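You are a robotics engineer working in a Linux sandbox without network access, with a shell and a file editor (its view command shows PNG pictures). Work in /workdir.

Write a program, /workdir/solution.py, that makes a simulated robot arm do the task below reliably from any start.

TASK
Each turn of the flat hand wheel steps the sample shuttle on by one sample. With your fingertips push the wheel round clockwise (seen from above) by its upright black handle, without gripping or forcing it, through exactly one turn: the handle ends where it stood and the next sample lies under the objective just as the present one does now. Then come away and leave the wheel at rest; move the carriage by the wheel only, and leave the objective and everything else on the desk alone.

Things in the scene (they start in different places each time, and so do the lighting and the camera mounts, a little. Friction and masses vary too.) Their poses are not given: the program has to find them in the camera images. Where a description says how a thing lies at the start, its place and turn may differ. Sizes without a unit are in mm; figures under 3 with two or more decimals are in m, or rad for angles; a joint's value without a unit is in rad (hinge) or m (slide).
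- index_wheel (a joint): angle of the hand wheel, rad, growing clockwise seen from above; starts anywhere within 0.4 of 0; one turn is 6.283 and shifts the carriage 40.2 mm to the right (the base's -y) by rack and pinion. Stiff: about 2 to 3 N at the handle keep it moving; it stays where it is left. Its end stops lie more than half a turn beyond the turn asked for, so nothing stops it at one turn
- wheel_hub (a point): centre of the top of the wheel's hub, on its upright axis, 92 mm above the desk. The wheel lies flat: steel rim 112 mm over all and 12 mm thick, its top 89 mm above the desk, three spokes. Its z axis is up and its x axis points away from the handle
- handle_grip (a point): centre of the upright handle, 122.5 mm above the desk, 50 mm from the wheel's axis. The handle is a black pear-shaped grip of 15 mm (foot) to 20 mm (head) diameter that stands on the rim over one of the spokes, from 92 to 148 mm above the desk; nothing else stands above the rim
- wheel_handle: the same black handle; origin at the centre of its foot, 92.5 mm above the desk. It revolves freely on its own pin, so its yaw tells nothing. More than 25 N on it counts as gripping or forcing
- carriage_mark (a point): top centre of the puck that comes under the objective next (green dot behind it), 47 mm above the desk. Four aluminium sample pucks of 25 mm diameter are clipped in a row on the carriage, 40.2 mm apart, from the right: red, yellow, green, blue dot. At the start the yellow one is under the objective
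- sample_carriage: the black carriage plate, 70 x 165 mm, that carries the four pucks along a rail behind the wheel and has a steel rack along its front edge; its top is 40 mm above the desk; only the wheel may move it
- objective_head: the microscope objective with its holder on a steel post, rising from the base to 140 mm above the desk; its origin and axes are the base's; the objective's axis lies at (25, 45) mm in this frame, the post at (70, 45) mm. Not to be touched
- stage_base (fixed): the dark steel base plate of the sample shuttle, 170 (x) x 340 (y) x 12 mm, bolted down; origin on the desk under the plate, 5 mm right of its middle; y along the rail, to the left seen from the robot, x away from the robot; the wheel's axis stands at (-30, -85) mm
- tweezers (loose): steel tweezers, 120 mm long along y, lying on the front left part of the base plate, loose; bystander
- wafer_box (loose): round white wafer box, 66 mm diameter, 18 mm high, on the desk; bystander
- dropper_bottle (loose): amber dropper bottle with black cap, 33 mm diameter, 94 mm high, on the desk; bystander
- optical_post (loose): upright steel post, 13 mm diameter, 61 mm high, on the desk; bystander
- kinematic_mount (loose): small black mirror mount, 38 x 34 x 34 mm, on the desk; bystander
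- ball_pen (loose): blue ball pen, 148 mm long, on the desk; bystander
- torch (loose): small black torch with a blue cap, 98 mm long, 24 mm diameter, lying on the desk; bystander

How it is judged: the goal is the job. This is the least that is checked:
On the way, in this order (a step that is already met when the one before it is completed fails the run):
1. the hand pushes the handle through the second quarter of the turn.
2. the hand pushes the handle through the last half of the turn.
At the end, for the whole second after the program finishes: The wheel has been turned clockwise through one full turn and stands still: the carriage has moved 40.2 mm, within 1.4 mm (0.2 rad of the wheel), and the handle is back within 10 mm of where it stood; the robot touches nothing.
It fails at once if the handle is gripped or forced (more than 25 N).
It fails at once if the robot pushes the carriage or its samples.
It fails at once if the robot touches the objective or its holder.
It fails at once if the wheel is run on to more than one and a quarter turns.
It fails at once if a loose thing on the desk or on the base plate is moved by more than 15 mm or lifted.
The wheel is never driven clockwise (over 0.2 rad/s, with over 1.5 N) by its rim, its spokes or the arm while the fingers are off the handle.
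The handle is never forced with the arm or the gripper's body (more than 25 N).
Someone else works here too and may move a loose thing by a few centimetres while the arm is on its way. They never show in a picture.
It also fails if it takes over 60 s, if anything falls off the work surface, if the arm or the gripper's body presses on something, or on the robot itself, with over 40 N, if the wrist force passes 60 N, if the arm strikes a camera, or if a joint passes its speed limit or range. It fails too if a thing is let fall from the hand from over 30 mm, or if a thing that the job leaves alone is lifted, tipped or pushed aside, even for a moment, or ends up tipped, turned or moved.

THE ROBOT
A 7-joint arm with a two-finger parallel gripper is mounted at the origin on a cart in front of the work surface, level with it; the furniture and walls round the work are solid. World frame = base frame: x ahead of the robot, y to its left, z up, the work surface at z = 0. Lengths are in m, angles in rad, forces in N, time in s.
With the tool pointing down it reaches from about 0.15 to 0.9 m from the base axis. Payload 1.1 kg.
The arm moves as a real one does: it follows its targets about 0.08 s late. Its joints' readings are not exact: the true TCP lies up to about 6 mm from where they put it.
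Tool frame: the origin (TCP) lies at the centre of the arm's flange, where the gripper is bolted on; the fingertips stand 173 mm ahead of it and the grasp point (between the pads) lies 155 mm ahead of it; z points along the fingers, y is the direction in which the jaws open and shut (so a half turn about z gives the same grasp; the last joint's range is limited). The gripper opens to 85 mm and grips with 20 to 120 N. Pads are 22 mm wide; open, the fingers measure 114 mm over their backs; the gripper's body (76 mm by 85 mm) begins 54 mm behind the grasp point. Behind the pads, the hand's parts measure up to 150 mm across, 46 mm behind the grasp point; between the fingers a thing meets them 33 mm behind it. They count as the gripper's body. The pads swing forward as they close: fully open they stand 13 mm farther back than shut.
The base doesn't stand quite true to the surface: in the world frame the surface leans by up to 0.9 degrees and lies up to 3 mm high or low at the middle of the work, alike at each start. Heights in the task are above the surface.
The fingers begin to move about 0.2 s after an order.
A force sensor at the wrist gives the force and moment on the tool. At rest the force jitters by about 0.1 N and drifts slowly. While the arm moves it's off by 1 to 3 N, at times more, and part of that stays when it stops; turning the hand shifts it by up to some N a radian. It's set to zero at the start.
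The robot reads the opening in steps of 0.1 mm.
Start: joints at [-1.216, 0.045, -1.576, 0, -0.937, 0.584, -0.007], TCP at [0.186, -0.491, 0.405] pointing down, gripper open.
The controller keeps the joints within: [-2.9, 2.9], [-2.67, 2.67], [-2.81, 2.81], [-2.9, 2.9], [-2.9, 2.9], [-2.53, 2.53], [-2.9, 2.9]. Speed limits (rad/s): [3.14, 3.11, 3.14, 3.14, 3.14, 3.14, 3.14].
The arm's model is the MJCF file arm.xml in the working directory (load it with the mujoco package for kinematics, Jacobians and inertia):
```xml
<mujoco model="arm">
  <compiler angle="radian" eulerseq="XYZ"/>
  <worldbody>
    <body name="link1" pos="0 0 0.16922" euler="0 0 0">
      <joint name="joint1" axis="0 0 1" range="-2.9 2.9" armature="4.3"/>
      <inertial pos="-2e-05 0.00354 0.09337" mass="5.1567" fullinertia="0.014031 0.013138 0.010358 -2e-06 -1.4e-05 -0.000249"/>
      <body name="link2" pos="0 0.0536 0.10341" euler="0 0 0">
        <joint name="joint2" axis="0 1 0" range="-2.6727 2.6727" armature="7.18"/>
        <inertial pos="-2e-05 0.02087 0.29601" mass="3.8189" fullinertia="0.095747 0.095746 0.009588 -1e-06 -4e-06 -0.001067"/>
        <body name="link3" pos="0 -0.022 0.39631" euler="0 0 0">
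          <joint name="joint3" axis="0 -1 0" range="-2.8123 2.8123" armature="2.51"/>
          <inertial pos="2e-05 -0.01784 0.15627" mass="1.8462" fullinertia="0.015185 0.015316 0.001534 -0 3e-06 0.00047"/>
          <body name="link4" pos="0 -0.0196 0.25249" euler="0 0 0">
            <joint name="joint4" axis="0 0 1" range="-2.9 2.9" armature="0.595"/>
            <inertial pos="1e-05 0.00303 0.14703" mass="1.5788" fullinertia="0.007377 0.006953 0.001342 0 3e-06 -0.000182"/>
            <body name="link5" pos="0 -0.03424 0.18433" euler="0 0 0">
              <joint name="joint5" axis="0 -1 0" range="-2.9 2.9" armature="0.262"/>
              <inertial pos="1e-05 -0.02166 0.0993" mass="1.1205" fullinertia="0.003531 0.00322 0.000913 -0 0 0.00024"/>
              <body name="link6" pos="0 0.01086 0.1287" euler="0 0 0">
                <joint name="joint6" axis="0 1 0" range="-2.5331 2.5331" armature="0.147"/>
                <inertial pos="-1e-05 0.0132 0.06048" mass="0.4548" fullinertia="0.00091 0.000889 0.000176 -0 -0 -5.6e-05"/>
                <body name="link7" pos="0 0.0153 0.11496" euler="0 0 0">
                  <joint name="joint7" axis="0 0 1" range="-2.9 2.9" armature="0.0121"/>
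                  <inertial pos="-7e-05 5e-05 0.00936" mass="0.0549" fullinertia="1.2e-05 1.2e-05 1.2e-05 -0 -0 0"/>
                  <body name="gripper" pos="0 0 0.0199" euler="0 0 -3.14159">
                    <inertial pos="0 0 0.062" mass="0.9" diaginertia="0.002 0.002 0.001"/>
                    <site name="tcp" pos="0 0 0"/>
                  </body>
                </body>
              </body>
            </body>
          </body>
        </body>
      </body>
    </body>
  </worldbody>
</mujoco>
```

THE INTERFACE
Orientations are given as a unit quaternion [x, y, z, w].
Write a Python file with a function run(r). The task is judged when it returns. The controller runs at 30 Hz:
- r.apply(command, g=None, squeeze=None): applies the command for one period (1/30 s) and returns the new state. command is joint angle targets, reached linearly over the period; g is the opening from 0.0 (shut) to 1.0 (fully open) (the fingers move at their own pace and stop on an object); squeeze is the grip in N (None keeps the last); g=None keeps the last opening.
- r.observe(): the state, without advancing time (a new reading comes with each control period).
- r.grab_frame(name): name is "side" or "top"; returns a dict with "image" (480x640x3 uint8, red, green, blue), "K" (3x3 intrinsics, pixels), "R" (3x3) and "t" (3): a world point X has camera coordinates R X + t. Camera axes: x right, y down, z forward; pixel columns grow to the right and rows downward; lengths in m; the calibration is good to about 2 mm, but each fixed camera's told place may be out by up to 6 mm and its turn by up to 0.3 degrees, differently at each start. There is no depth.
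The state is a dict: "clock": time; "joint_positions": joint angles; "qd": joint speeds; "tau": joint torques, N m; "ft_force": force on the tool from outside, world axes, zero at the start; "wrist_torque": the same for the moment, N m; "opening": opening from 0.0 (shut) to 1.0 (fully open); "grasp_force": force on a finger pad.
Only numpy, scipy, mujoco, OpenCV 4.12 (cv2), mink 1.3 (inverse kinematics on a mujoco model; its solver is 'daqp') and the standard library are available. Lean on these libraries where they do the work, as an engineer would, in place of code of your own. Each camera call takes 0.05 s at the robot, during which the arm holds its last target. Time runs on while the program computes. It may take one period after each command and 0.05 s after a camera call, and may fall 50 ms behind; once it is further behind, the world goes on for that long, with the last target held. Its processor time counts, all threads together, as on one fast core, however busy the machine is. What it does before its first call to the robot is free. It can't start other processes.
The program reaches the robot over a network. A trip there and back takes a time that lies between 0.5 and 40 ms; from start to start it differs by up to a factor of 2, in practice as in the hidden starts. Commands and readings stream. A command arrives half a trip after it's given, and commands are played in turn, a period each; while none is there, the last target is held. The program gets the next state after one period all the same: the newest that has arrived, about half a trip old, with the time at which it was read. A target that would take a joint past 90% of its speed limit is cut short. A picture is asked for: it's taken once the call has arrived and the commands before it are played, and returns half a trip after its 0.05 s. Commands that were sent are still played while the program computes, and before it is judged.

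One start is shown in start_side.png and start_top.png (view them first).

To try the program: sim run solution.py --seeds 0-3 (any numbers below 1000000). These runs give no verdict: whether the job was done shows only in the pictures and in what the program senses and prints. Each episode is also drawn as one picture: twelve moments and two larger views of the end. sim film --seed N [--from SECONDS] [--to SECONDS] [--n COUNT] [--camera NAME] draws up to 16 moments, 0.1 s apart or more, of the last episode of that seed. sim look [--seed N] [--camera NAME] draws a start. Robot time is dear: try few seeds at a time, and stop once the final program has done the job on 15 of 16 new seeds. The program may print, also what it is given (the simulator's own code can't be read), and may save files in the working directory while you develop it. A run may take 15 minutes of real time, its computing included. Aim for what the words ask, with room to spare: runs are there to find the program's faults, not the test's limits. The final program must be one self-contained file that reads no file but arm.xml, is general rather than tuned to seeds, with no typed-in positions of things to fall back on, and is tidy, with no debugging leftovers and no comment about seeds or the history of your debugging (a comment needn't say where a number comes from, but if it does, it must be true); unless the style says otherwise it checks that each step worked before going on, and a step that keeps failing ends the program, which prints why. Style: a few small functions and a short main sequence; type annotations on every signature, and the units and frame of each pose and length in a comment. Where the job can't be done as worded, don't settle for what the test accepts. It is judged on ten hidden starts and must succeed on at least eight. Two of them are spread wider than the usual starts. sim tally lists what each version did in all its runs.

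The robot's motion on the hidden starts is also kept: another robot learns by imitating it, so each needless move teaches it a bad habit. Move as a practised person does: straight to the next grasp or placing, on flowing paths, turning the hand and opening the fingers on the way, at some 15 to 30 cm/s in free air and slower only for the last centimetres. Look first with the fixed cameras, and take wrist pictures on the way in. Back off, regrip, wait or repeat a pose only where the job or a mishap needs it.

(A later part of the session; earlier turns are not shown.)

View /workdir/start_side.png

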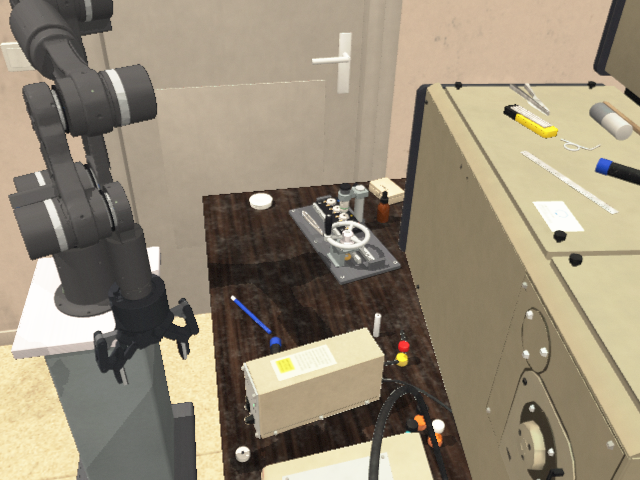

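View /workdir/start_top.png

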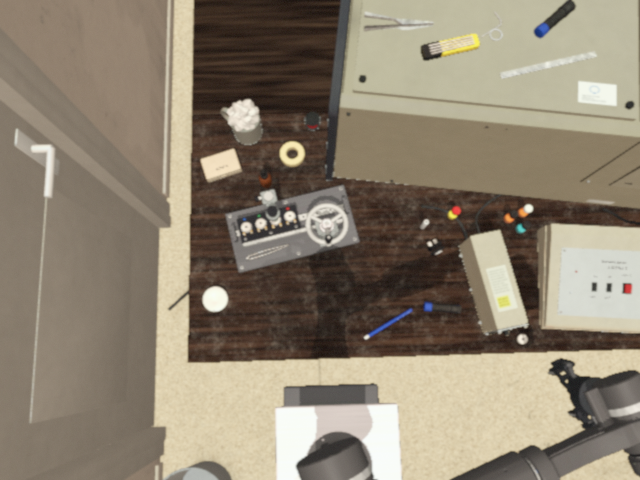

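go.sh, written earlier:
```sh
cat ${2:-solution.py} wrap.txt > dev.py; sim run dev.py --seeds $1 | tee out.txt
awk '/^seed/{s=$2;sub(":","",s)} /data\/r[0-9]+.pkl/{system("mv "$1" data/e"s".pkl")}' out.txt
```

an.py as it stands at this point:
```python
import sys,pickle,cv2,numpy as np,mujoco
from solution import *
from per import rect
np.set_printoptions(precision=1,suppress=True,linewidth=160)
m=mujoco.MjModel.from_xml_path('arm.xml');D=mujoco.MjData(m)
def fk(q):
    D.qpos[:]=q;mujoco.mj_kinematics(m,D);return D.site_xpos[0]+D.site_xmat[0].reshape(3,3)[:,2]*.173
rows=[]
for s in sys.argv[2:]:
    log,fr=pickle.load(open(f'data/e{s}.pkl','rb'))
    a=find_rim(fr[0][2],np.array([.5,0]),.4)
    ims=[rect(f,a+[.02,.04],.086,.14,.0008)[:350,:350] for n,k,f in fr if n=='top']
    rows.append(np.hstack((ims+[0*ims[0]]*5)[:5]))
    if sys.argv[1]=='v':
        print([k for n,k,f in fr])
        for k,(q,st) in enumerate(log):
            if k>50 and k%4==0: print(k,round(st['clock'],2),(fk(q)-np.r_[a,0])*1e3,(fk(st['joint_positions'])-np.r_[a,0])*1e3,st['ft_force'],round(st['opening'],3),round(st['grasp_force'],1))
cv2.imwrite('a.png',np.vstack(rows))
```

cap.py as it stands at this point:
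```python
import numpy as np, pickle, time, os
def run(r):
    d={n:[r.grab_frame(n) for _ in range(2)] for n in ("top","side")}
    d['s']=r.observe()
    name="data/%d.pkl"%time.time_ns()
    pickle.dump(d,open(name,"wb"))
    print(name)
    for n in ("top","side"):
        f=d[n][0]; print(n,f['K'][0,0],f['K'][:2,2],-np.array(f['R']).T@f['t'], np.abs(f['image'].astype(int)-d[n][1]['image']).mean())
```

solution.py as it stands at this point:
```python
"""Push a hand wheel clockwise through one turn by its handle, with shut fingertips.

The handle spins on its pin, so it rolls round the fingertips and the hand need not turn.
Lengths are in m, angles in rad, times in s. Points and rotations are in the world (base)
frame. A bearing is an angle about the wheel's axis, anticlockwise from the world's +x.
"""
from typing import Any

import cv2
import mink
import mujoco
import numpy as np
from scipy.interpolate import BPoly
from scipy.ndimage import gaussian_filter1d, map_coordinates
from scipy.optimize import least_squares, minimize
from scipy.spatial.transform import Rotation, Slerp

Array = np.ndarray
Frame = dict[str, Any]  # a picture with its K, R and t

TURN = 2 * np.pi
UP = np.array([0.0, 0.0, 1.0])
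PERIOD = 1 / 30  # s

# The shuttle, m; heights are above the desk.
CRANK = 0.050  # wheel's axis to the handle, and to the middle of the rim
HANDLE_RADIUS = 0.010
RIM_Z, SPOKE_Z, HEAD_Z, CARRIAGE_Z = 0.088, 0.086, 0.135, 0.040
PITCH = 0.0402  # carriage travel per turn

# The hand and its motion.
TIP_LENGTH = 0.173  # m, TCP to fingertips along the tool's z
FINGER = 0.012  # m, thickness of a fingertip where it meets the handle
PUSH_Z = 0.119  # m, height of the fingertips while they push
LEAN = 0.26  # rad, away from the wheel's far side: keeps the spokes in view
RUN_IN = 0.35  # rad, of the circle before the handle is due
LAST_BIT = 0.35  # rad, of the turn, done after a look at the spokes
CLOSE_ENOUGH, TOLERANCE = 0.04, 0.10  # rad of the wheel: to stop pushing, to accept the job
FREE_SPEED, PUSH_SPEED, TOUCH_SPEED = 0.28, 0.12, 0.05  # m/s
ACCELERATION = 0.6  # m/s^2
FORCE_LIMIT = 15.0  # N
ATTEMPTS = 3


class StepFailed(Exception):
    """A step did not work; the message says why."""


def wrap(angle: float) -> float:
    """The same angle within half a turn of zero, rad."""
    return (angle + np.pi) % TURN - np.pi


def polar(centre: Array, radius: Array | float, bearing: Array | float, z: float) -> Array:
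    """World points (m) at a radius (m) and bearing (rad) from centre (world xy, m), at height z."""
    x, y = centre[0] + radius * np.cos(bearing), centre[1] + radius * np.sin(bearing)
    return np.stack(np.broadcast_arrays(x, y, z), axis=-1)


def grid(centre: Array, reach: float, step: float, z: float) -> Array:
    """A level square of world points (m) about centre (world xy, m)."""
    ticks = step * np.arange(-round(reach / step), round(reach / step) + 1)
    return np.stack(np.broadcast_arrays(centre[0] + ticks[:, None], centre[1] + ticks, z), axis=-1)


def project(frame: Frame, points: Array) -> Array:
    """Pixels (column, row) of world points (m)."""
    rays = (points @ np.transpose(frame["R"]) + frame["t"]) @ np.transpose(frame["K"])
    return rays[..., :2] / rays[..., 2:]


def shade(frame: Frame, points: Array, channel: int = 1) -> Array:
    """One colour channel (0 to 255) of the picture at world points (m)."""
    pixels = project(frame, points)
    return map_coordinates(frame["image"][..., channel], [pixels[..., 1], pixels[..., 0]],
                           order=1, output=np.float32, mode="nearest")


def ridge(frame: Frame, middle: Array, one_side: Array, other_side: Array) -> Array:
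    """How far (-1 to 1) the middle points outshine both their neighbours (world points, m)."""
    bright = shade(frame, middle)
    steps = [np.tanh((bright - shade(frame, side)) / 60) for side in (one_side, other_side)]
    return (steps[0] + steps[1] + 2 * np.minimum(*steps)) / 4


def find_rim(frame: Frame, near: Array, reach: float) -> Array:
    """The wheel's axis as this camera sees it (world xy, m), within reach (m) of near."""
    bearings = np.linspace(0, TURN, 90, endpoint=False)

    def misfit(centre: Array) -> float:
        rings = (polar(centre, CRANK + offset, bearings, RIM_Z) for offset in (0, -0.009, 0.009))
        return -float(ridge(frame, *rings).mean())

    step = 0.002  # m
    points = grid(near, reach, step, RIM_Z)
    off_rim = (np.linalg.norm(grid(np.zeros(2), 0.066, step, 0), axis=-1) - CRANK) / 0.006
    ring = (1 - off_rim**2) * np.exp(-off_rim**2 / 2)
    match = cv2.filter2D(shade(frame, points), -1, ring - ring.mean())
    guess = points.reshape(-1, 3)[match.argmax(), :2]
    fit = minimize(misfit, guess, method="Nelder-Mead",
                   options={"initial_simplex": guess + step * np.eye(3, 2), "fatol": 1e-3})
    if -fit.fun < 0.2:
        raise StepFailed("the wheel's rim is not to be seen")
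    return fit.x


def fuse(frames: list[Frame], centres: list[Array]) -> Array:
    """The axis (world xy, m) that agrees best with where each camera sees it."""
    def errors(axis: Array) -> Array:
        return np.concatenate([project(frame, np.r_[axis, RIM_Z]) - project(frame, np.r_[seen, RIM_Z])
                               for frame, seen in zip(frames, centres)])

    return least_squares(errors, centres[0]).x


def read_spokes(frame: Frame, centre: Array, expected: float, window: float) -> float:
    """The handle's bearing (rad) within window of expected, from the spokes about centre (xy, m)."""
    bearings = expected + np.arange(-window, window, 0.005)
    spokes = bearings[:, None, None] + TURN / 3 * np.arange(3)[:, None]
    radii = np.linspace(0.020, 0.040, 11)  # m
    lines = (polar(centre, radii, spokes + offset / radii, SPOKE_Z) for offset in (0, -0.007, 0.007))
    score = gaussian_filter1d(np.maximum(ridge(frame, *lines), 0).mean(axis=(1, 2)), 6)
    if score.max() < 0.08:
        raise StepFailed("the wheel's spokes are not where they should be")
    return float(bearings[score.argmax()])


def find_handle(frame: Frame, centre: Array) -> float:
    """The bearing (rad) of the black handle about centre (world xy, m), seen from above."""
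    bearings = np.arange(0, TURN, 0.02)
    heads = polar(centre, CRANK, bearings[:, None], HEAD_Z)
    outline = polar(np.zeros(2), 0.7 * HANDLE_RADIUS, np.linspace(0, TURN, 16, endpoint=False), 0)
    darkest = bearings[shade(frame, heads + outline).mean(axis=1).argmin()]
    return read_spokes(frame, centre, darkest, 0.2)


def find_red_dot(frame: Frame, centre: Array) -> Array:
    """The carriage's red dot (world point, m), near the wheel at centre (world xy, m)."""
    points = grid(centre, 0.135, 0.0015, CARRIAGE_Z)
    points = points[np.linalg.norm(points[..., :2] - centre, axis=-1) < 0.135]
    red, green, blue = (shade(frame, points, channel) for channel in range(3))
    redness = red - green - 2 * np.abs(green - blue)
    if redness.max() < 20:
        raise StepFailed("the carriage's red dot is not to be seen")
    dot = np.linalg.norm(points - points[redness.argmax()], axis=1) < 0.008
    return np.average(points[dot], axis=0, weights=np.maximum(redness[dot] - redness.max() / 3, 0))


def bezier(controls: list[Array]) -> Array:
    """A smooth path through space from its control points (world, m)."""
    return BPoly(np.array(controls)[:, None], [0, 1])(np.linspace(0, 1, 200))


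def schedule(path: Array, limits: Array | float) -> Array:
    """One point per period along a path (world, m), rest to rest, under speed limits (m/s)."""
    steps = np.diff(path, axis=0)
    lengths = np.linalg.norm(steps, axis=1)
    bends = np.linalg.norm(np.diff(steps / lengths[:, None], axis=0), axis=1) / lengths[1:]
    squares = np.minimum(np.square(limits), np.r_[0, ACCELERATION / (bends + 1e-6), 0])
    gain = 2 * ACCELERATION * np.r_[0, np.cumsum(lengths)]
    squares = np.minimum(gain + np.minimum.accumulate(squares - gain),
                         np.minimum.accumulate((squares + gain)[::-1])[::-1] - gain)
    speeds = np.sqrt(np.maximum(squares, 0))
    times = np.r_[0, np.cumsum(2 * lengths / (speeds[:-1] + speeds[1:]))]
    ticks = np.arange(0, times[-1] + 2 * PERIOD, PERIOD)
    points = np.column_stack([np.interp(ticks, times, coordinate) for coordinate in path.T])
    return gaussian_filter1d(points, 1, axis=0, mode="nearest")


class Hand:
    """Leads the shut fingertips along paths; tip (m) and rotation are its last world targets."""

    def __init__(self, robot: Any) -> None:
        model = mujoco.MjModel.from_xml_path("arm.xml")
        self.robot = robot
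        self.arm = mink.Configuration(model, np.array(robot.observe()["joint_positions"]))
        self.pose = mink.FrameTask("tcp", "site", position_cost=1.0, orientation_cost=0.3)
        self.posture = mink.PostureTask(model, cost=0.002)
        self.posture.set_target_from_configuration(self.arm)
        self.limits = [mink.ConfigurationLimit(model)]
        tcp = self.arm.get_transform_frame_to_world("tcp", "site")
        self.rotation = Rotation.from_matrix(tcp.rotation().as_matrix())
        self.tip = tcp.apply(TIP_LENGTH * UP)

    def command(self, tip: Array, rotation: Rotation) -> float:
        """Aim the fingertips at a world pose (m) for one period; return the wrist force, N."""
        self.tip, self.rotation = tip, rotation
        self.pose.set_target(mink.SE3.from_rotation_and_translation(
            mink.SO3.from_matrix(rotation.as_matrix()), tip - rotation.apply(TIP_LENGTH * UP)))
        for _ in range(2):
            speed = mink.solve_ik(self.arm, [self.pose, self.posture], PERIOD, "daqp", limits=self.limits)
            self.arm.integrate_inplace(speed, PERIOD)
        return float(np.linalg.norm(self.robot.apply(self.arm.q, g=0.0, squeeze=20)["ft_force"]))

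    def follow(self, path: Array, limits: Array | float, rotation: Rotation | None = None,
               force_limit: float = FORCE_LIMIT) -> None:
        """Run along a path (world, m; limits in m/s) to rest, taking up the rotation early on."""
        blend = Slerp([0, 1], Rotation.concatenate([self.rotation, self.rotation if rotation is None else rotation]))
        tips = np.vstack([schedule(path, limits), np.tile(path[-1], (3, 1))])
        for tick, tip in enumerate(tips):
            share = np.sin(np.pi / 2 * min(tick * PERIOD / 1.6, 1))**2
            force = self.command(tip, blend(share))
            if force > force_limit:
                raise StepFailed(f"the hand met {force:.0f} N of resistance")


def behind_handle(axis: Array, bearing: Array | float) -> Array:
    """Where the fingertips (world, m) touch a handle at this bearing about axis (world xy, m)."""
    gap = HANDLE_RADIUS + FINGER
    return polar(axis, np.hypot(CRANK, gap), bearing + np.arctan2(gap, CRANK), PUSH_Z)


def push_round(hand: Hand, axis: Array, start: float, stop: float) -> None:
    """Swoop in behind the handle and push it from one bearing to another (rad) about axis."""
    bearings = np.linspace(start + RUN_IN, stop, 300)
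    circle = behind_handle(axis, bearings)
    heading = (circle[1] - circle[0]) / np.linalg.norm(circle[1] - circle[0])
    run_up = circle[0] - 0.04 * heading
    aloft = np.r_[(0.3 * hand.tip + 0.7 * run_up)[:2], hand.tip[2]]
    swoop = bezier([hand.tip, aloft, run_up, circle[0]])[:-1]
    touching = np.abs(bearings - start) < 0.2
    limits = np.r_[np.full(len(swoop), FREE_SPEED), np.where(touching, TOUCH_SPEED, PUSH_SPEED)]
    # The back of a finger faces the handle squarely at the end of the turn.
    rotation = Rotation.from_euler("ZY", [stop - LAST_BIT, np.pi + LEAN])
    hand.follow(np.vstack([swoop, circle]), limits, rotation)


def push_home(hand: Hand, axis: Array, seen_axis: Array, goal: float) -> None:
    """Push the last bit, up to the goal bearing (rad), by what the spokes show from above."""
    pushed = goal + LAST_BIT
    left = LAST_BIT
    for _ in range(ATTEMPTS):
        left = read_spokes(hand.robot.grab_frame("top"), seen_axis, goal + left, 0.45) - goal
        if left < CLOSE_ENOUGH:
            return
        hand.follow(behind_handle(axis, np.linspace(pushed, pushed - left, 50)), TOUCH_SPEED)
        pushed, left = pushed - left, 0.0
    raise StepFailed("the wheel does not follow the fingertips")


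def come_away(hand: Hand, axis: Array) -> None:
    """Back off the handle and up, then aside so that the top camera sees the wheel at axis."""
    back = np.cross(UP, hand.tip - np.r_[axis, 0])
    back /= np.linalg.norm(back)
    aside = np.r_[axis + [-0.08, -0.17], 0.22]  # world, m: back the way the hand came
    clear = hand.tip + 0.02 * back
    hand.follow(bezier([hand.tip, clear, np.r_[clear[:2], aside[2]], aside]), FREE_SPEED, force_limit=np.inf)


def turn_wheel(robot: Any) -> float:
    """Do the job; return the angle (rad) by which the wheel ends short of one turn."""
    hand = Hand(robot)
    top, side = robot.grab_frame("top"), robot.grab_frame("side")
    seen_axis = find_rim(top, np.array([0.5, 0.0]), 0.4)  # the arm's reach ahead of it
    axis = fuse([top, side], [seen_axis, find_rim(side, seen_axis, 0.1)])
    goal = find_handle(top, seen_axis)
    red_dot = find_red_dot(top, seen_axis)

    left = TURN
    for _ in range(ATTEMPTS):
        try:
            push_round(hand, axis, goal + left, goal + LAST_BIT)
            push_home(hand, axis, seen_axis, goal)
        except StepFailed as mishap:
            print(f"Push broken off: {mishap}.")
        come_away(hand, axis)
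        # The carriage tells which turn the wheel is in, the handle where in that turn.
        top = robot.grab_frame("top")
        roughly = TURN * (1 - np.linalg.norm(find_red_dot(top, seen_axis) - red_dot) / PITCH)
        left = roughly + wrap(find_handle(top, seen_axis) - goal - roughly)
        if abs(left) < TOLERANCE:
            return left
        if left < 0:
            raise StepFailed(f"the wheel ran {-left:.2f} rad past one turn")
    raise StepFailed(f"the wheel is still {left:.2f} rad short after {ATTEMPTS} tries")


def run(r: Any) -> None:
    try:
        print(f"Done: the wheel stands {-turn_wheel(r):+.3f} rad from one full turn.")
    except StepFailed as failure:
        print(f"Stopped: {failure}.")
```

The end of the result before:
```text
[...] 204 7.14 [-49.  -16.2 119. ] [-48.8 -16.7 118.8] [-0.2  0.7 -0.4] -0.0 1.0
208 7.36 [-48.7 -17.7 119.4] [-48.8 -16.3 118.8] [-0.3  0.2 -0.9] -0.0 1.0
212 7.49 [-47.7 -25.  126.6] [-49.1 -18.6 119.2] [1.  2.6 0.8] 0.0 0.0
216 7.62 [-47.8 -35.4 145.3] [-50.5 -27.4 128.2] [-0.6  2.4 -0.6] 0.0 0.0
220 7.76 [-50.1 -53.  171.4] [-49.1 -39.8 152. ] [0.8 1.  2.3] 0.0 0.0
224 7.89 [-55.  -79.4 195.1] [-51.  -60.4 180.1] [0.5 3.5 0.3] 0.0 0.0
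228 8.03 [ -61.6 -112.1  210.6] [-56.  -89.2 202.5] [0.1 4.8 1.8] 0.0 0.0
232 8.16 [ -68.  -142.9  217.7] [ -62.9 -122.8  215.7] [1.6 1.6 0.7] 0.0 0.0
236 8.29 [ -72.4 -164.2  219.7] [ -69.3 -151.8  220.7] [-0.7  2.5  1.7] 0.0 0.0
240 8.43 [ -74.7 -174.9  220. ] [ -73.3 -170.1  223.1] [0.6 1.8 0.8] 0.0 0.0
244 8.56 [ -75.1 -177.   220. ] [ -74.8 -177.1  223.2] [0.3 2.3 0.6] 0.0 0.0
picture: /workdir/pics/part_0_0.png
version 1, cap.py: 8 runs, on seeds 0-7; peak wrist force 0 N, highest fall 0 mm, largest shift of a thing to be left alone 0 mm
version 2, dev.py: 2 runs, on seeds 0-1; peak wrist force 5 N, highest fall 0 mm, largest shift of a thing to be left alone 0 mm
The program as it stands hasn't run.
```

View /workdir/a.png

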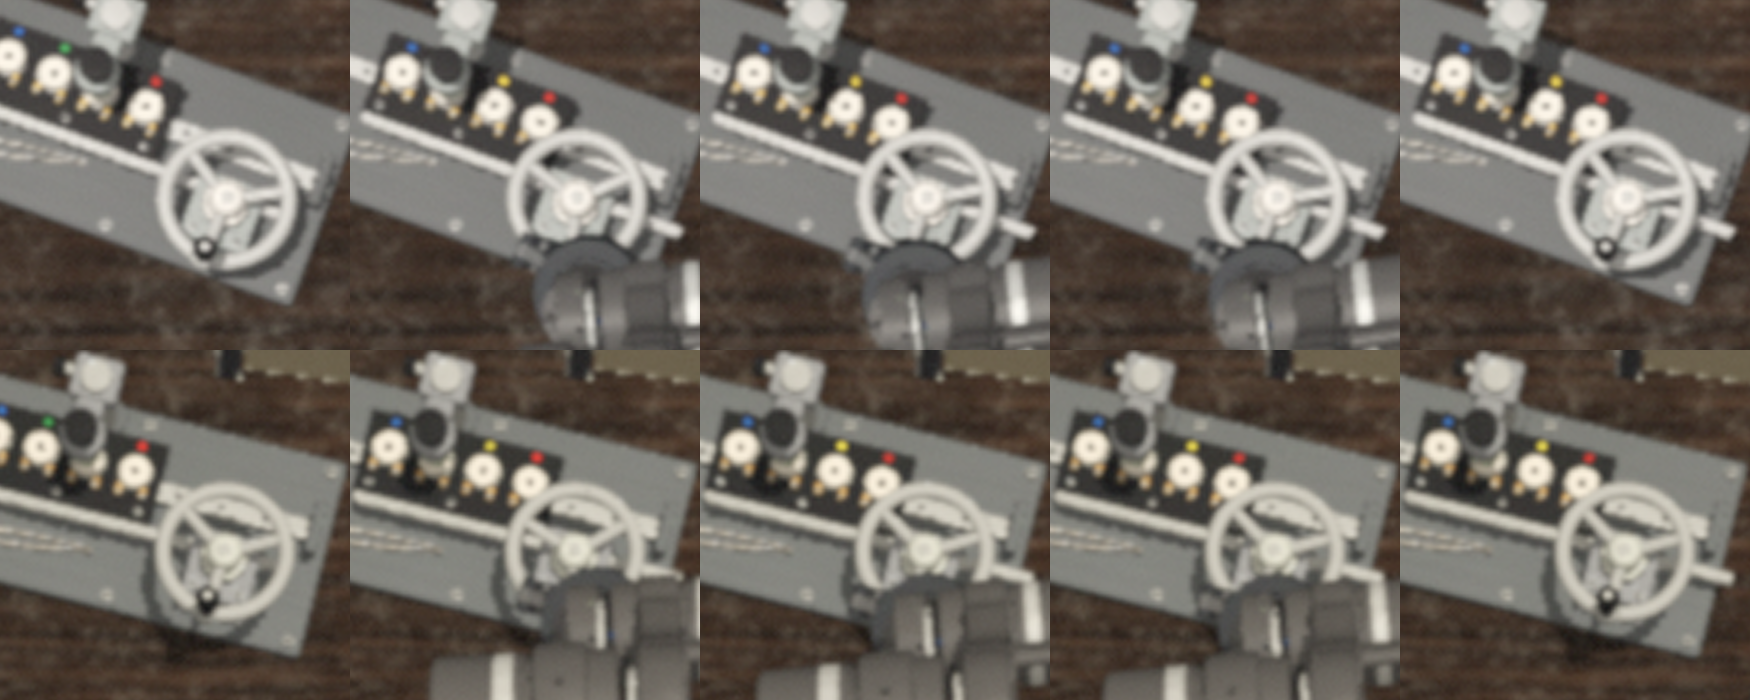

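```bash
cd /workdir; cp solution.py v1.py; python - <<'E'
import pickle,numpy as np
for s in (0,1):
    log,_=pickle.load(open(f'data/e{s}.pkl','rb'));print(np.round([st['grasp_force'] for q,st in log[:95]],2))
s=open('solution.py').read()
def sub(a,b):
    global s
    assert s.count(a)==1,a
    s=s.replace(a,b)
def between(a,b,new):
    global s
    i=s.index(a);j=s.index(b,i);s=s[:i]+new+s[j:]
sub("need not turn.\n","need not turn.\nThe fingertips stop one lap after the place where they first felt the handle, so errors in\nthe cameras' and the arm's calibration cancel.\n")
between("LEAN =","FREE_SPEED,",'''LEAN = 0.26  # rad, of the hand to the handle's side: keeps the wrist off what stands behind
RUN_IN = 0.35  # rad of the circle, before the handle is due
TOLERANCE = 0.10  # rad of the wheel
''')
sub("FORCE_LIMIT = 15.0  # N\n","TOUCH_FORCE = 0.4  # N, on a pad\nFORCE_LIMIT = 18.0  # N, at the wrist\n")
sub("ATTEMPTS = 3","ATTEMPTS = 4")
between("def read_spokes","def find_red_dot",'''def find_handle(frame: Frame, centre: Array) -> float:
    """The handle's bearing (rad) about centre (world xy, m): by its black head, then the spokes."""
    bearings = np.arange(0, TURN, 0.02)
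    heads = polar(centre, CRANK, bearings[:, None], HEAD_Z)
    outline = polar(np.zeros(2), 0.7 * HANDLE_RADIUS, np.linspace(0, TURN, 16, endpoint=False), 0)
    darkest = bearings[shade(frame, heads + outline).mean(axis=1).argmin()]

    bearings = darkest + np.arange(-0.2, 0.2, 0.005)
    spokes = bearings[:, None, None] + TURN / 3 * np.arange(3)[:, None]
    radii = np.linspace(0.020, 0.040, 11)  # m
    lines = (polar(centre, radii, spokes + offset / radii, SPOKE_Z) for offset in (0, -0.007, 0.007))
    score = gaussian_filter1d(np.maximum(ridge(frame, *lines), 0).mean(axis=(1, 2)), 6)
    if score.max() < 0.08:
        raise StepFailed("the handle and the spokes are not to be seen")
    return float(bearings[score.argmax()])


''')
sub('''def schedule(path: Array, limits: Array | float) -> Array:
    """One point per period along a path (world, m), rest to rest, under speed limits (m/s)."""''','''def schedule(path: Array, limits: Array | float, entry: float = 0.0) -> Array:
    """One point per period along a path (world, m), from the entry speed to rest (speeds in m/s)."""''')
sub("np.r_[0, ACCELERATION / (bends","np.r_[entry**2, ACCELERATION / (bends")
sub('times[-1] + 2 * PERIOD','times[-1] + 4 * PERIOD')
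sub('times[-1] + 4 * PERIOD, PERIOD)','times[-1] + 4 * PERIOD, PERIOD)  # the arm follows a little late')
sub('axis=0, mode="nearest")','axis=0, mode="nearest")[1:]')
between("class Hand:","def come_away",'''class Hand:
    """Leads the shut fingertips; tip (m) and rotation are their latest targets in the world."""

    def __init__(self, robot: Any) -> None:
        model = mujoco.MjModel.from_xml_path("arm.xml")
        self.robot = robot
        self.target = mink.Configuration(model, np.array(robot.observe()["joint_positions"]))
        self.reading = mink.Configuration(model)
        self.pose = mink.FrameTask("tcp", "site", position_cost=1.0, orientation_cost=0.3)
        self.posture = mink.PostureTask(model, cost=0.002)
        self.posture.set_target_from_configuration(self.target)
        self.limits = [mink.ConfigurationLimit(model)]
        tcp = self.target.get_transform_frame_to_world("tcp", "site")
        self.rotation = Rotation.from_matrix(tcp.rotation().as_matrix())
        self.tip = tcp.apply(TIP_LENGTH * UP)

    def read_tip(self) -> Array:
        """Where the joints' readings put the fingertips (world, m)."""
        self.reading.update(np.array(self.robot.observe()["joint_positions"]))
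        return self.reading.get_transform_frame_to_world("tcp", "site").apply(TIP_LENGTH * UP)

    def step(self, tip: Array, rotation: Rotation, force_limit: float = FORCE_LIMIT) -> bool:
        """Aim the fingertips at a world pose (m) for one period; tell whether a pad feels anything."""
        self.tip, self.rotation = tip, rotation
        self.pose.set_target(mink.SE3.from_rotation_and_translation(
            mink.SO3.from_matrix(rotation.as_matrix()), tip - rotation.apply(TIP_LENGTH * UP)))
        for _ in range(2):
            speeds = mink.solve_ik(self.target, [self.pose, self.posture], PERIOD, "daqp",
                                   limits=self.limits)
            self.target.integrate_inplace(speeds, PERIOD)
        state = self.robot.apply(self.target.q, g=0.0, squeeze=20)
        force = np.linalg.norm(state["ft_force"])
        if force > force_limit:
            raise StepFailed(f"the hand met {force:.0f} N of resistance")
        return state["grasp_force"] > TOUCH_FORCE


def behind_handle(axis: Array, bearing: Array | float) -> Array:
    """Where the fingertips (world, m) touch a handle at this bearing about axis (world xy, m)."""
    gap = HANDLE_RADIUS + FINGER
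    return polar(axis, np.hypot(CRANK, gap), bearing + np.arctan2(gap, CRANK), PUSH_Z)


def pushed_bearing(axis: Array, tip: Array, near: float) -> float:
    """The inverse of behind_handle for a fingertip (world, m), within half a turn of near (rad)."""
    actual, nominal = (complex(*(point[:2] - axis)) for point in (tip, behind_handle(axis, near)))
    return near + float(np.angle(actual / nominal))


def meet_handle(hand: Hand, axis: Array, bearing: float, rotation: Rotation, speed: float) -> float:
    """Swoop in behind the handle and meet it at speed (m/s); return its bearing as felt (rad)."""
    arc = behind_handle(axis, np.linspace(bearing + RUN_IN, bearing - 1.5 * RUN_IN, 60))
    heading = (arc[1] - arc[0]) / np.linalg.norm(arc[1] - arc[0])
    run_up = arc[0] - 0.04 * heading  # world, m
    aloft = np.r_[(0.3 * hand.tip + 0.7 * run_up)[:2], hand.tip[2]]  # world, m
    swoop = bezier([hand.tip, aloft, run_up, arc[0]])[:-1]
    limits = np.r_[np.full(len(swoop), FREE_SPEED), np.full(len(arc), speed)]
    turning = Slerp([0, 1], Rotation.concatenate([hand.rotation, rotation]))
    for tick, tip in enumerate(schedule(np.vstack([swoop, arc]), limits)):
        before = hand.read_tip()
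        share = np.sin(np.pi / 2 * min(tick * PERIOD / TURNING_TIME, 1))**2
        if hand.step(tip, turning(share)) and tip[2] < HEAD_Z:
            return pushed_bearing(axis, (before + hand.read_tip()) / 2, bearing)
    raise StepFailed("the fingertips did not feel the handle")


def push_handle(hand: Hand, axis: Array, felt: float, angle: float, speed: float) -> None:
    """Carry on from speed (m/s) and push the handle through an angle from its felt bearing (rad)."""
    # Calibration errors cancel only near the place of the touch: elsewhere, stop short.
    stop = felt - angle + RUN_IN * abs(np.sin(angle / 2))
    arc = behind_handle(axis, np.linspace(pushed_bearing(axis, hand.tip, felt), stop, 300))
    untouched = 0.0  # s
    for tip in schedule(arc, PUSH_SPEED, speed):
        untouched = 0.0 if hand.step(tip, hand.rotation) else untouched + PERIOD
        if untouched > 1.0:
            raise StepFailed("the fingertips lost the handle")


''')
sub("ACCELERATION = 0.6  # m/s^2\n","ACCELERATION = 0.6  # m/s^2\nTURNING_TIME = 1.6  # s, for turning the hand on the way in\n")
sub('''    hand.follow(bezier([hand.tip, clear, np.r_[clear[:2], aside[2]], aside]), FREE_SPEED, force_limit=np.inf)''','''    for tip in schedule(bezier([hand.tip, clear, np.r_[clear[:2], aside[2]], aside]), FREE_SPEED):
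        hand.step(tip, hand.rotation, force_limit=np.inf)''')
sub("0.02 * back\n","0.02 * back  # world, m\n")
sub('''
    left = TURN
    for _ in range(ATTEMPTS):
        try:
            push_round(hand, axis, goal + left, goal + LAST_BIT)
            push_home(hand, axis, seen_axis, goal)
''','''    # Tool in the world: a finger's back faces the handle squarely where the turn begins and ends.
    rotation = Rotation.from_euler("ZY", [goal, np.pi + LEAN])

    left = TURN  # rad
    for _ in range(ATTEMPTS):
        speed = min(TOUCH_SPEED, CRANK * left / 0.5)  # m/s: half a second or more to stop in
        try:
            felt = meet_handle(hand, axis, goal + left, rotation, speed)
            push_handle(hand, axis, felt, left, speed)
''')
sub("# the arm's reach ahead of it","# world, m: search the arm's whole reach")
open('solution.py','w').write(s)
w=open('wrap.txt').read()
i=w.index('_rs =');j=w.index('def run(r)')
w=w[:i]+'''_mh = meet_handle
def meet_handle(*a):
    v=_mh(*a); print("axis",a[1].round(3),"bearing %.2f felt %+.3f"%(a[2]%TURN,v-a[2])); return v
'''+w[j:]+'''    g=np.array([s["grasp_force"] for q,s in l.log]); k=np.flatnonzero(g>.4)
    if len(k): print("pad max %.1f gaps %d of %d, ft max %.1f"%(g.max(),(g[k[0]:k[-1]]<.4).sum(),k[-1]-k[0],max(np.linalg.norm(s["ft_force"]) for q,s in l.log)))
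'''
open('wrap.txt','w').write(w)
E
bash go.sh 2-5
```

```text
[0.   0.   0.   0.   0.   0.   0.   0.   0.   0.   0.   0.   0.   0.
 0.   0.   0.   0.   0.   0.   0.   0.   0.   0.   0.   0.   0.   0.
 0.   0.   0.   0.   0.   0.   0.   0.   0.   0.   0.   0.   0.   0.
 0.   0.   0.   0.   0.   0.   0.   0.   0.   0.   0.   0.   0.   0.
 0.   0.   0.   0.   0.   0.   0.   0.   0.   0.   0.   0.   0.   0.
 0.   0.   0.   0.   0.   0.   0.   0.   0.   0.   0.   0.   1.58 1.11
 1.13 1.21 1.2  1.24 1.34 1.36 1.43 1.57 2.31 1.54 1.29]
[0.   0.   0.   0.   0.   0.   0.   0.   0.   0.   0.   0.   0.   0.
 0.   0.   0.   0.   0.   0.   0.   0.   0.   0.   0.   0.   0.   0.
 0.   0.   0.   0.   0.   0.   0.   0.   0.   0.   0.   0.   0.   0.
 0.   0.   0.   0.   0.   0.   0.   0.   0.   0.   0.   0.   0.   0.
 0.   0.   0.   0.   0.   0.   0.   0.   0.   0.   0.   0.   0.   0.
 0.   0.   0.   0.   0.   0.   0.   0.   0.   0.   0.   0.   0.   0.
 0.   0.   0.   0.   1.34 1.29 0.93 1.21 1.11 1.   1.1 ]
seed 2: ran (8.85 s)
  peaks (forces smoothed over 0.04 s; joint_speed as a share of its limit): {'wrist_N': 4.31, 'joint_speed': 0.32}
  printed:
    axis [0.526 0.066] bearing 3.36 felt +0.201
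    Done: the wheel stands -0.005 rad from one full turn.
    data/r1799215032062780521.pkl
    pad max 2.9 gaps 0 of 96, ft max 5.8
seed 3: ran (8.97 s)
  peaks (forces smoothed over 0.04 s; joint_speed as a share of its limit): {'wrist_N': 4.25, 'joint_speed': 0.3}
  printed:
    axis [0.485 0.028] bearing 3.30 felt -0.077
    Done: the wheel stands +0.015 rad from one full turn.
    data/r1799215032040994826.pkl
    pad max 2.5 gaps 1 of 96, ft max 6.2
seed 4: ran (9.02 s)
  peaks (forces smoothed over 0.04 s; joint_speed as a share of its limit): {'wrist_N': 5.14, 'joint_speed': 0.23}
  printed:
    axis [ 0.547 -0.061] bearing 2.65 felt -0.205
    Done: the wheel stands -0.045 rad from one full turn.
    data/r1799215032437845320.pkl
    pad max 2.9 gaps 0 of 96, ft max 6.0
seed 5: ran (9.04 s)
  peaks (forces smoothed over 0.04 s; joint_speed as a share of its limit): {'wrist_N': 4.74, 'joint_speed': 0.4}
  printed:
    axis [0.616 0.03 ] bearing 3.59 felt +0.160
    Done: the wheel stands -0.010 rad from one full turn.
    data/r1799215032296717049.pkl
    pad max 2.3 gaps 0 of 96, ft max 7.5
seed 2 drawn, picture: /workdir/pics/film_14_2.png
seed 3 drawn, picture: /workdir/pics/film_14_3.png
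seed 4 drawn, picture: /workdir/pics/film_14_4.png
seed 5 drawn, picture: /workdir/pics/film_14_5.png
4 run
```

```bash
cd /workdir; python - <<'E'
s=open('solution.py').read()
def sub(a,b):
    global s
    assert s.count(a)==1,a
    s=s.replace(a,b)
def between(a,b,new):
    global s
    i=s.index(a);j=s.index(b,i);s=s[:i]+new+s[j:]
sub("RUN_IN = 0.35  # rad of the circle, before the handle is due\n","DOUBT = 0.018  # m, by which the cameras and the arm together may misplace the wheel\n")
between("def pushed_bearing","def come_away",'''def meet_handle(hand: Hand, axis: Array, bearing: float, rotation: Rotation, speed: float) -> Array:
    """Swoop in behind the handle and meet it at speed (m/s); return the axis as felt (world xy, m)."""
    due = behind_handle(axis, bearing)
    heading = polar(np.zeros(2), 1.0, bearing - TURN / 4, 0.0)
    run_in = due + np.linspace(-DOUBT, 1.5 * DOUBT, 60)[:, None] * heading  # world, m
    run_up = run_in[0] - 0.04 * heading  # world, m
    aloft = np.r_[(0.3 * hand.tip + 0.7 * run_up)[:2], hand.tip[2]]  # world, m
    swoop = bezier([hand.tip, aloft, np.r_[run_up[:2], aloft[2]], run_up, run_in[0]])[:-1]
    limits = np.r_[np.full(len(swoop), FREE_SPEED), np.full(len(run_in), speed)]
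    turning = Slerp([0, 1], Rotation.concatenate([hand.rotation, rotation]))
    for tick, tip in enumerate(schedule(np.vstack([swoop, run_in]), limits)):
        before = hand.read_tip()
        share = np.sin(np.pi / 2 * min(tick * PERIOD / TURNING_TIME, 1))**2
        if hand.step(tip, turning(share)) and tip[2] < HEAD_Z:
            touch = (before + hand.read_tip()) / 2
            return axis + (touch - due) @ heading * heading[:2]
    raise StepFailed("the fingertips did not feel the handle")


def push_handle(hand: Hand, axis: Array, bearing: float, angle: float, speed: float) -> None:
    """Carry on from speed (m/s) and push the handle through an angle about axis (world xy, m)."""
    ahead, touch = (complex(*(tip[:2] - axis)) for tip in (hand.tip, behind_handle(axis, bearing)))
    # Calibration errors cancel only near the place of the touch: elsewhere, stop short.
    stop = bearing - angle + DOUBT / CRANK * abs(np.sin(angle / 2))
    arc = behind_handle(axis, np.linspace(bearing + np.angle(ahead / touch), stop, 300))
    arc += np.linspace(1, 0, len(arc))[:, None]**8 * (hand.tip - arc[0])  # ease on to the circle
    untouched = 0.0  # s
    for tip in schedule(arc, PUSH_SPEED, speed):
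        untouched = 0.0 if hand.step(tip, hand.rotation) else untouched + PERIOD
        if untouched > 0.7:
            raise StepFailed("the fingertips lost the handle")


''')
sub("felt = meet_handle","axis = meet_handle")
sub("push_handle(hand, axis, felt, left","push_handle(hand, axis, goal + left, left")
open('solution.py','w').write(s)
w=open('wrap.txt').read()
w=w.replace('felt %+.3f"%(a[2]%TURN,v-a[2])','late %+.1f mm"%(a[2]%TURN,1e3*(v-a[1])@[np.sin(a[2]),-np.cos(a[2])])')
open('wrap.txt','w').write(w)
E
st(){ { cat solution.py; echo "_f=fuse"; echo "def fuse(*a): return _f(*a)+[$2,$3]"; echo "PUSH_Z+=$4"; } > st.py; echo "== inject $2 $3 $4"; bash go.sh $1 st.py | grep -v -e drawn -e pkl -e printed; }
st 6 0.010 0 -0.007; st 7 -0.010 0 0.007; st 8 0 0.012 0; st 9 -0.02 0 0
```

```text
== inject 0.010 0 -0.007
seed 6: ran (8.69 s)
  peaks (forces smoothed over 0.04 s; joint_speed as a share of its limit): {'wrist_N': 4.14, 'joint_speed': 0.26}
    axis [ 0.545 -0.074] bearing 3.20 late -0.0 mm
    Done: the wheel stands +0.025 rad from one full turn.
    pad max 2.0 gaps 0 of 96, ft max 6.7
1 run
== inject -0.010 0 0.007
seed 7: ran (19.81 s)
  peaks (forces smoothed over 0.04 s; joint_speed as a share of its limit): {'wrist_N': 5.71, 'joint_speed': 0.29}
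    axis [0.469 0.001] bearing 3.02 late +10.3 mm
    Push broken off: the fingertips lost the handle.
    axis [0.47  0.011] bearing 3.02 late -1.5 mm
    Push broken off: the fingertips lost the handle.
    axis [0.47 0.01] bearing 2.85 late +3.9 mm
    Push broken off: the fingertips lost the handle.
    axis [0.471 0.014] bearing 2.85 late +0.5 mm
    Push broken off: the fingertips lost the handle.
    Stopped: the wheel is still 6.11 rad short after 4 tries.
    pad max 2.7 gaps 354 of 381, ft max 7.7
1 run
== inject 0 0.012 0
seed 8: ran (8.66 s)
  peaks (forces smoothed over 0.04 s; joint_speed as a share of its limit): {'wrist_N': 3.86, 'joint_speed': 0.36}
    axis [0.522 0.025] bearing 3.47 late -12.3 mm
    Done: the wheel stands +0.005 rad from one full turn.
    pad max 2.4 gaps 0 of 96, ft max 8.2
1 run
== inject -0.02 0 0
seed 9: ran (21.12 s)
  peaks (forces smoothed over 0.04 s; joint_speed as a share of its limit): {'wrist_N': 7.26, 'joint_speed': 0.5}
    axis [ 0.556 -0.004] bearing 3.93 late -15.9 mm
    Push broken off: the fingertips lost the handle.
    axis [ 0.568 -0.015] bearing 3.59 late +3.4 mm
    Push broken off: the fingertips lost the handle.
    axis [ 0.566 -0.012] bearing 3.21 late +10.9 mm
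    Push broken off: the fingertips lost the handle.
    axis [ 0.565 -0.001] bearing 2.91 late +7.6 mm
    Push broken off: the fingertips lost the handle.
    Stopped: the wheel is still 5.10 rad short after 4 tries.
    pad max 3.8 gaps 372 of 424, ft max 10.9
1 run
```

```bash
cd /workdir; python - <<'E'
import pickle,numpy as np
np.set_printoptions(precision=1,suppress=True,linewidth=200)
for s in (7,9,6,8,2,3,4,5):
    log,_=pickle.load(open(f'data/e{s}.pkl','rb'));g=np.array([st['grasp_force'] for q,st in log]);F=np.array([st['ft_force'] for q,st in log])
    k=np.flatnonzero(g>.4)
    for run in np.split(k,np.flatnonzero(np.diff(k)>20)+1):
        a,b=run[0],run[-1]
        print(s,a,b,'touch-before',F[a:a+3].mean(0)-F[a-6:a-1].mean(0),'last-after',F[run[-6:]].mean(0)-np.median(F[b+1:b+22],0))
        if s in(7,9): print('   g',g[a-3:b+12]);print('   x',F[a-3:b+22,0]);print('   y',F[a-3:b+22,1])
E
```

```text
7 89 95 touch-before [-3.2 -1.7  1.6] last-after [-3.  -1.4  1.1]
   g [0.  0.  0.  1.4 2.  2.7 2.7 1.9 1.  0.7 0.4 0.  0.  0.  0.  0.  0.  0.  0.  0.  0. ]
   x [-1.3 -1.  -1.  -2.8 -4.9 -6.3 -7.2 -4.6 -3.7 -2.8 -3.2 -2.5 -1.7 -2.2 -1.9 -1.9 -1.9 -2.3 -1.8 -1.7 -1.4 -2.2 -2.2 -2.  -2.1 -2.4 -2.1 -1.8 -0.7 -1.1 -1. ]
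   y [ 0.8  0.7 -0.1 -1.1 -1.3 -1.2 -0.8  0.1  0.   0.1  0.2  0.8  0.8  0.9  0.7  1.8  1.8  1.2  1.1  0.6  1.   0.8  0.9  1.4  0.5  0.8  0.1 -0.1  0.4  0.8  1.9]
7 212 218 touch-before [-2.2 -1.8  2.1] last-after [-2.  -2.4  2.6]
   g [0.  0.  0.  2.  1.2 1.6 1.4 1.3 1.4 1.3 0.1 0.1 0.  0.  0.  0.  0.  0.  0.  0.  0. ]
   x [-1.7 -1.4 -1.  -4.7 -2.9 -4.1 -3.7 -3.4 -3.7 -4.4 -1.9 -1.2 -0.7 -1.3 -1.7 -1.4 -1.8 -1.3 -1.4 -1.2 -1.8 -2.1 -1.6 -2.  -1.5 -2.6 -2.  -2.  -1.9 -1.9 -0.7]
   y [ 0.5  0.6  0.5 -1.6 -0.6 -1.5 -1.9 -1.5 -1.  -0.8  0.4  0.9  1.7  1.7  2.1  0.6  0.9  0.8  0.8  1.1  1.3  1.2  0.5  0.4  0.2  1.2  1.1  1.5  1.2  1.1  1.5]
7 339 345 touch-before [-1.7  0.   1.5] last-after [-1.9 -1.2  0.6]
   g [0.  0.  0.  0.8 0.8 1.3 1.3 0.8 0.7 0.6 0.2 0.  0.  0.  0.  0.  0.  0.  0.  0.  0. ]
   x [-2.1 -1.6 -1.1 -2.7 -3.5 -4.5 -4.4 -3.7 -3.1 -2.7 -3.2 -2.2 -0.9 -1.1 -1.8 -1.8 -1.7 -1.8 -2.1 -2.2 -1.1 -1.5 -1.3 -1.8 -1.9 -1.8 -1.8 -2.6 -2.4 -2.3 -1.7]
   y [ 0.5  0.4  0.1  0.7  0.2  0.6 -0.4 -0.1 -0.2 -0.2  0.7  1.3  1.2  1.6  0.9  1.6  1.3  1.5  1.4  1.3  1.5  1.7  0.8  1.1  1.1  1.3  0.4  0.6  0.5  1.   0.7]
7 464 470 touch-before [-2.3  0.   1.2] last-after [-2.8 -0.6  1. ]
   g [0.  0.  0.  0.4 1.1 1.2 1.5 1.  0.7 0.7 0.2 0.  0.  0.  0.  0.  0.  0.  0.  0.  0. ]
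   x [-1.  -1.3 -1.3 -1.9 -3.8 -4.6 -5.2 -4.9 -4.  -3.3 -2.8 -1.8 -1.4 -2.  -2.  -1.8 -2.3 -2.3 -1.7 -1.7 -1.2 -1.2 -1.3 -0.4 -1.9 -1.2 -1.2 -0.8 -1.1 -1.  -1.2]
   y [ 0.2  0.7  1.1  0.7  0.6  0.1  0.6  0.4 -0.1 -0.1  0.9  1.2  0.7  0.4  1.   1.   0.8  0.2  0.9  0.7  0.4  0.3  0.9  1.3  0.7  0.8  1.3  1.5  1.5  1.3  1.1]
9 82 98 touch-before [ 0.3 -3.1 -2.8] last-after [-3.3 -3.4  1.1]
   g [0.  0.  0.  1.8 1.5 1.7 1.5 1.3 1.4 1.6 1.6 1.5 1.5 2.2 3.1 3.8 3.2 1.3 0.  0.4 0.  0.  0.  0.  0.  0.  0.  0.  0.  0.  0. ]
   x [-2.6 -2.  -1.5 -1.2 -1.5 -1.2 -1.3 -1.1 -1.3 -0.7 -1.7 -2.  -2.8 -5.  -5.8 -6.7 -7.9 -5.  -2.7 -3.2 -2.8 -2.8 -1.7 -2.3 -2.3 -2.4 -2.5 -2.3 -2.3 -2.3 -2.6 -2.3 -2.4 -1.9 -2.  -1.6 -2.3 -2.  -2.2
 -1.9 -2. ]
   y [ 1.9  2.3  3.  -0.8 -0.8 -1.4 -1.1 -1.3 -1.1 -1.7 -1.6 -1.6 -1.1 -1.6 -3.1 -4.7 -2.3  0.4  1.3  0.5  1.5  1.2  1.6  1.7  1.7  1.5  0.4  0.6  1.2  1.6  1.6  1.2  1.5  2.1  1.8  2.4  2.2  2.2  1.2
  1.7  2.1]
9 220 236 touch-before [-0.7 -2.9  0.7] last-after [-3.5 -1.2  2.3]
   g [0.  0.  0.  1.9 1.1 1.7 1.2 1.5 1.4 1.7 1.9 2.3 2.1 2.1 2.2 2.3 1.6 2.2 3.5 0.8 0.  0.  0.  0.  0.  0.  0.  0.  0.  0.  0. ]
   x [-2.2 -2.5 -2.4 -3.2 -2.9 -3.1 -2.4 -2.8 -2.7 -2.9 -3.9 -5.6 -5.2 -4.9 -5.7 -6.3 -4.9 -4.7 -9.7 -3.8 -1.1 -0.4 -1.  -2.5 -2.3 -2.3 -2.5 -2.3 -2.5 -2.5 -3.  -2.4 -3.  -2.2 -1.6 -2.3 -2.4 -2.6 -2.3
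 -2.  -1.1]
   y [ 1.2  1.8  1.7 -1.1 -0.9 -1.8 -0.8 -1.  -1.3 -1.3 -1.3 -1.5 -1.5 -1.  -0.7 -0.5  1.6 -0.   1.4  2.2  0.6  1.7  1.   1.2  1.8  2.   1.7  1.9  1.6  1.8  1.5  1.8  2.4  2.2  2.5  2.8  2.2  2.6  2.6
  1.7  1.1]
9 361 373 touch-before [-2.8 -1.5  1.8] last-after [-2.  -1.3  0.4]
   g [0.  0.  0.  1.5 1.2 1.8 1.5 1.4 1.4 1.3 1.3 1.4 1.1 0.1 2.7 0.8 0.  0.  0.  0.  0.  0.  0.  0.  0.  0.  0. ]
   x [-1.9 -1.6 -1.5 -4.  -4.1 -5.2 -3.7 -3.6 -3.5 -3.3 -3.6 -3.8 -3.9 -2.1 -7.8 -3.8 -1.8 -1.6 -2.6 -2.9 -2.6 -1.9 -2.4 -2.8 -2.8 -3.2 -3.3 -3.  -1.5 -1.7 -2.  -2.3 -2.3 -2.7 -2.1 -2.5 -1.5]
   y [ 1.9  1.9  2.3  0.1  0.5 -0.8 -1.  -1.  -0.8  0.  -0.4  0.2  0.9  1.1  0.5  1.8  1.8  1.6  1.7  1.8  1.9  2.   2.2  2.8  1.5  1.6  0.9  0.8  0.6  1.8  1.2  1.2  1.9  2.1  2.2  2.8  2.1]
9 498 506 touch-before [-0.9 -0.1  1.3] last-after [-4.2 -1.3  2.2]
   g [0.  0.  0.1 0.7 0.5 0.4 2.3 1.8 2.2 2.2 2.3 1.5 0.  0.  0.  0.  0.  0.  0.  0.  0.  0.  0. ]
   x [-2.1 -1.9 -2.3 -3.4 -2.6 -2.7 -6.4 -6.1 -6.3 -6.7 -6.5 -5.3 -2.5 -1.6 -2.5 -2.1 -2.3 -2.3 -2.1 -2.1 -1.6 -2.  -2.3 -1.9 -1.8 -2.6 -1.9 -1.3 -2.4 -1.9 -1.4 -1.9 -1.4]
   y [ 1.4  1.2  1.1  0.8  1.6  1.5 -0.2 -0.2 -0.   0.2 -0.4  1.1  1.7  0.5  1.4  2.3  1.2  1.   1.2  1.4  1.4  1.1  1.1  1.6  0.8  1.8  1.8  2.2  2.1  1.9  2.5  1.   1.1]
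6 82 178 touch-before [-0.2 -2.3 -1.2] last-after [ 0.3 -2.   1.4]
8 81 177 touch-before [ 0.7 -2.2 -1.5] last-after [ 0.  -2.5  1.4]
2 87 183 touch-before [ 1.1 -2.1 -0.1] last-after [-0.1 -1.8  1.4]
3 90 186 touch-before [-0.  -2.8  0.8] last-after [-1.1 -2.1  1.9]
4 90 186 touch-before [-2.5 -1.2  2.6] last-after [-2.3 -1.2  1.6]
5 93 189 touch-before [ 0.6 -2.  -0.5] last-after [ 0.4 -2.3  1.8]
```

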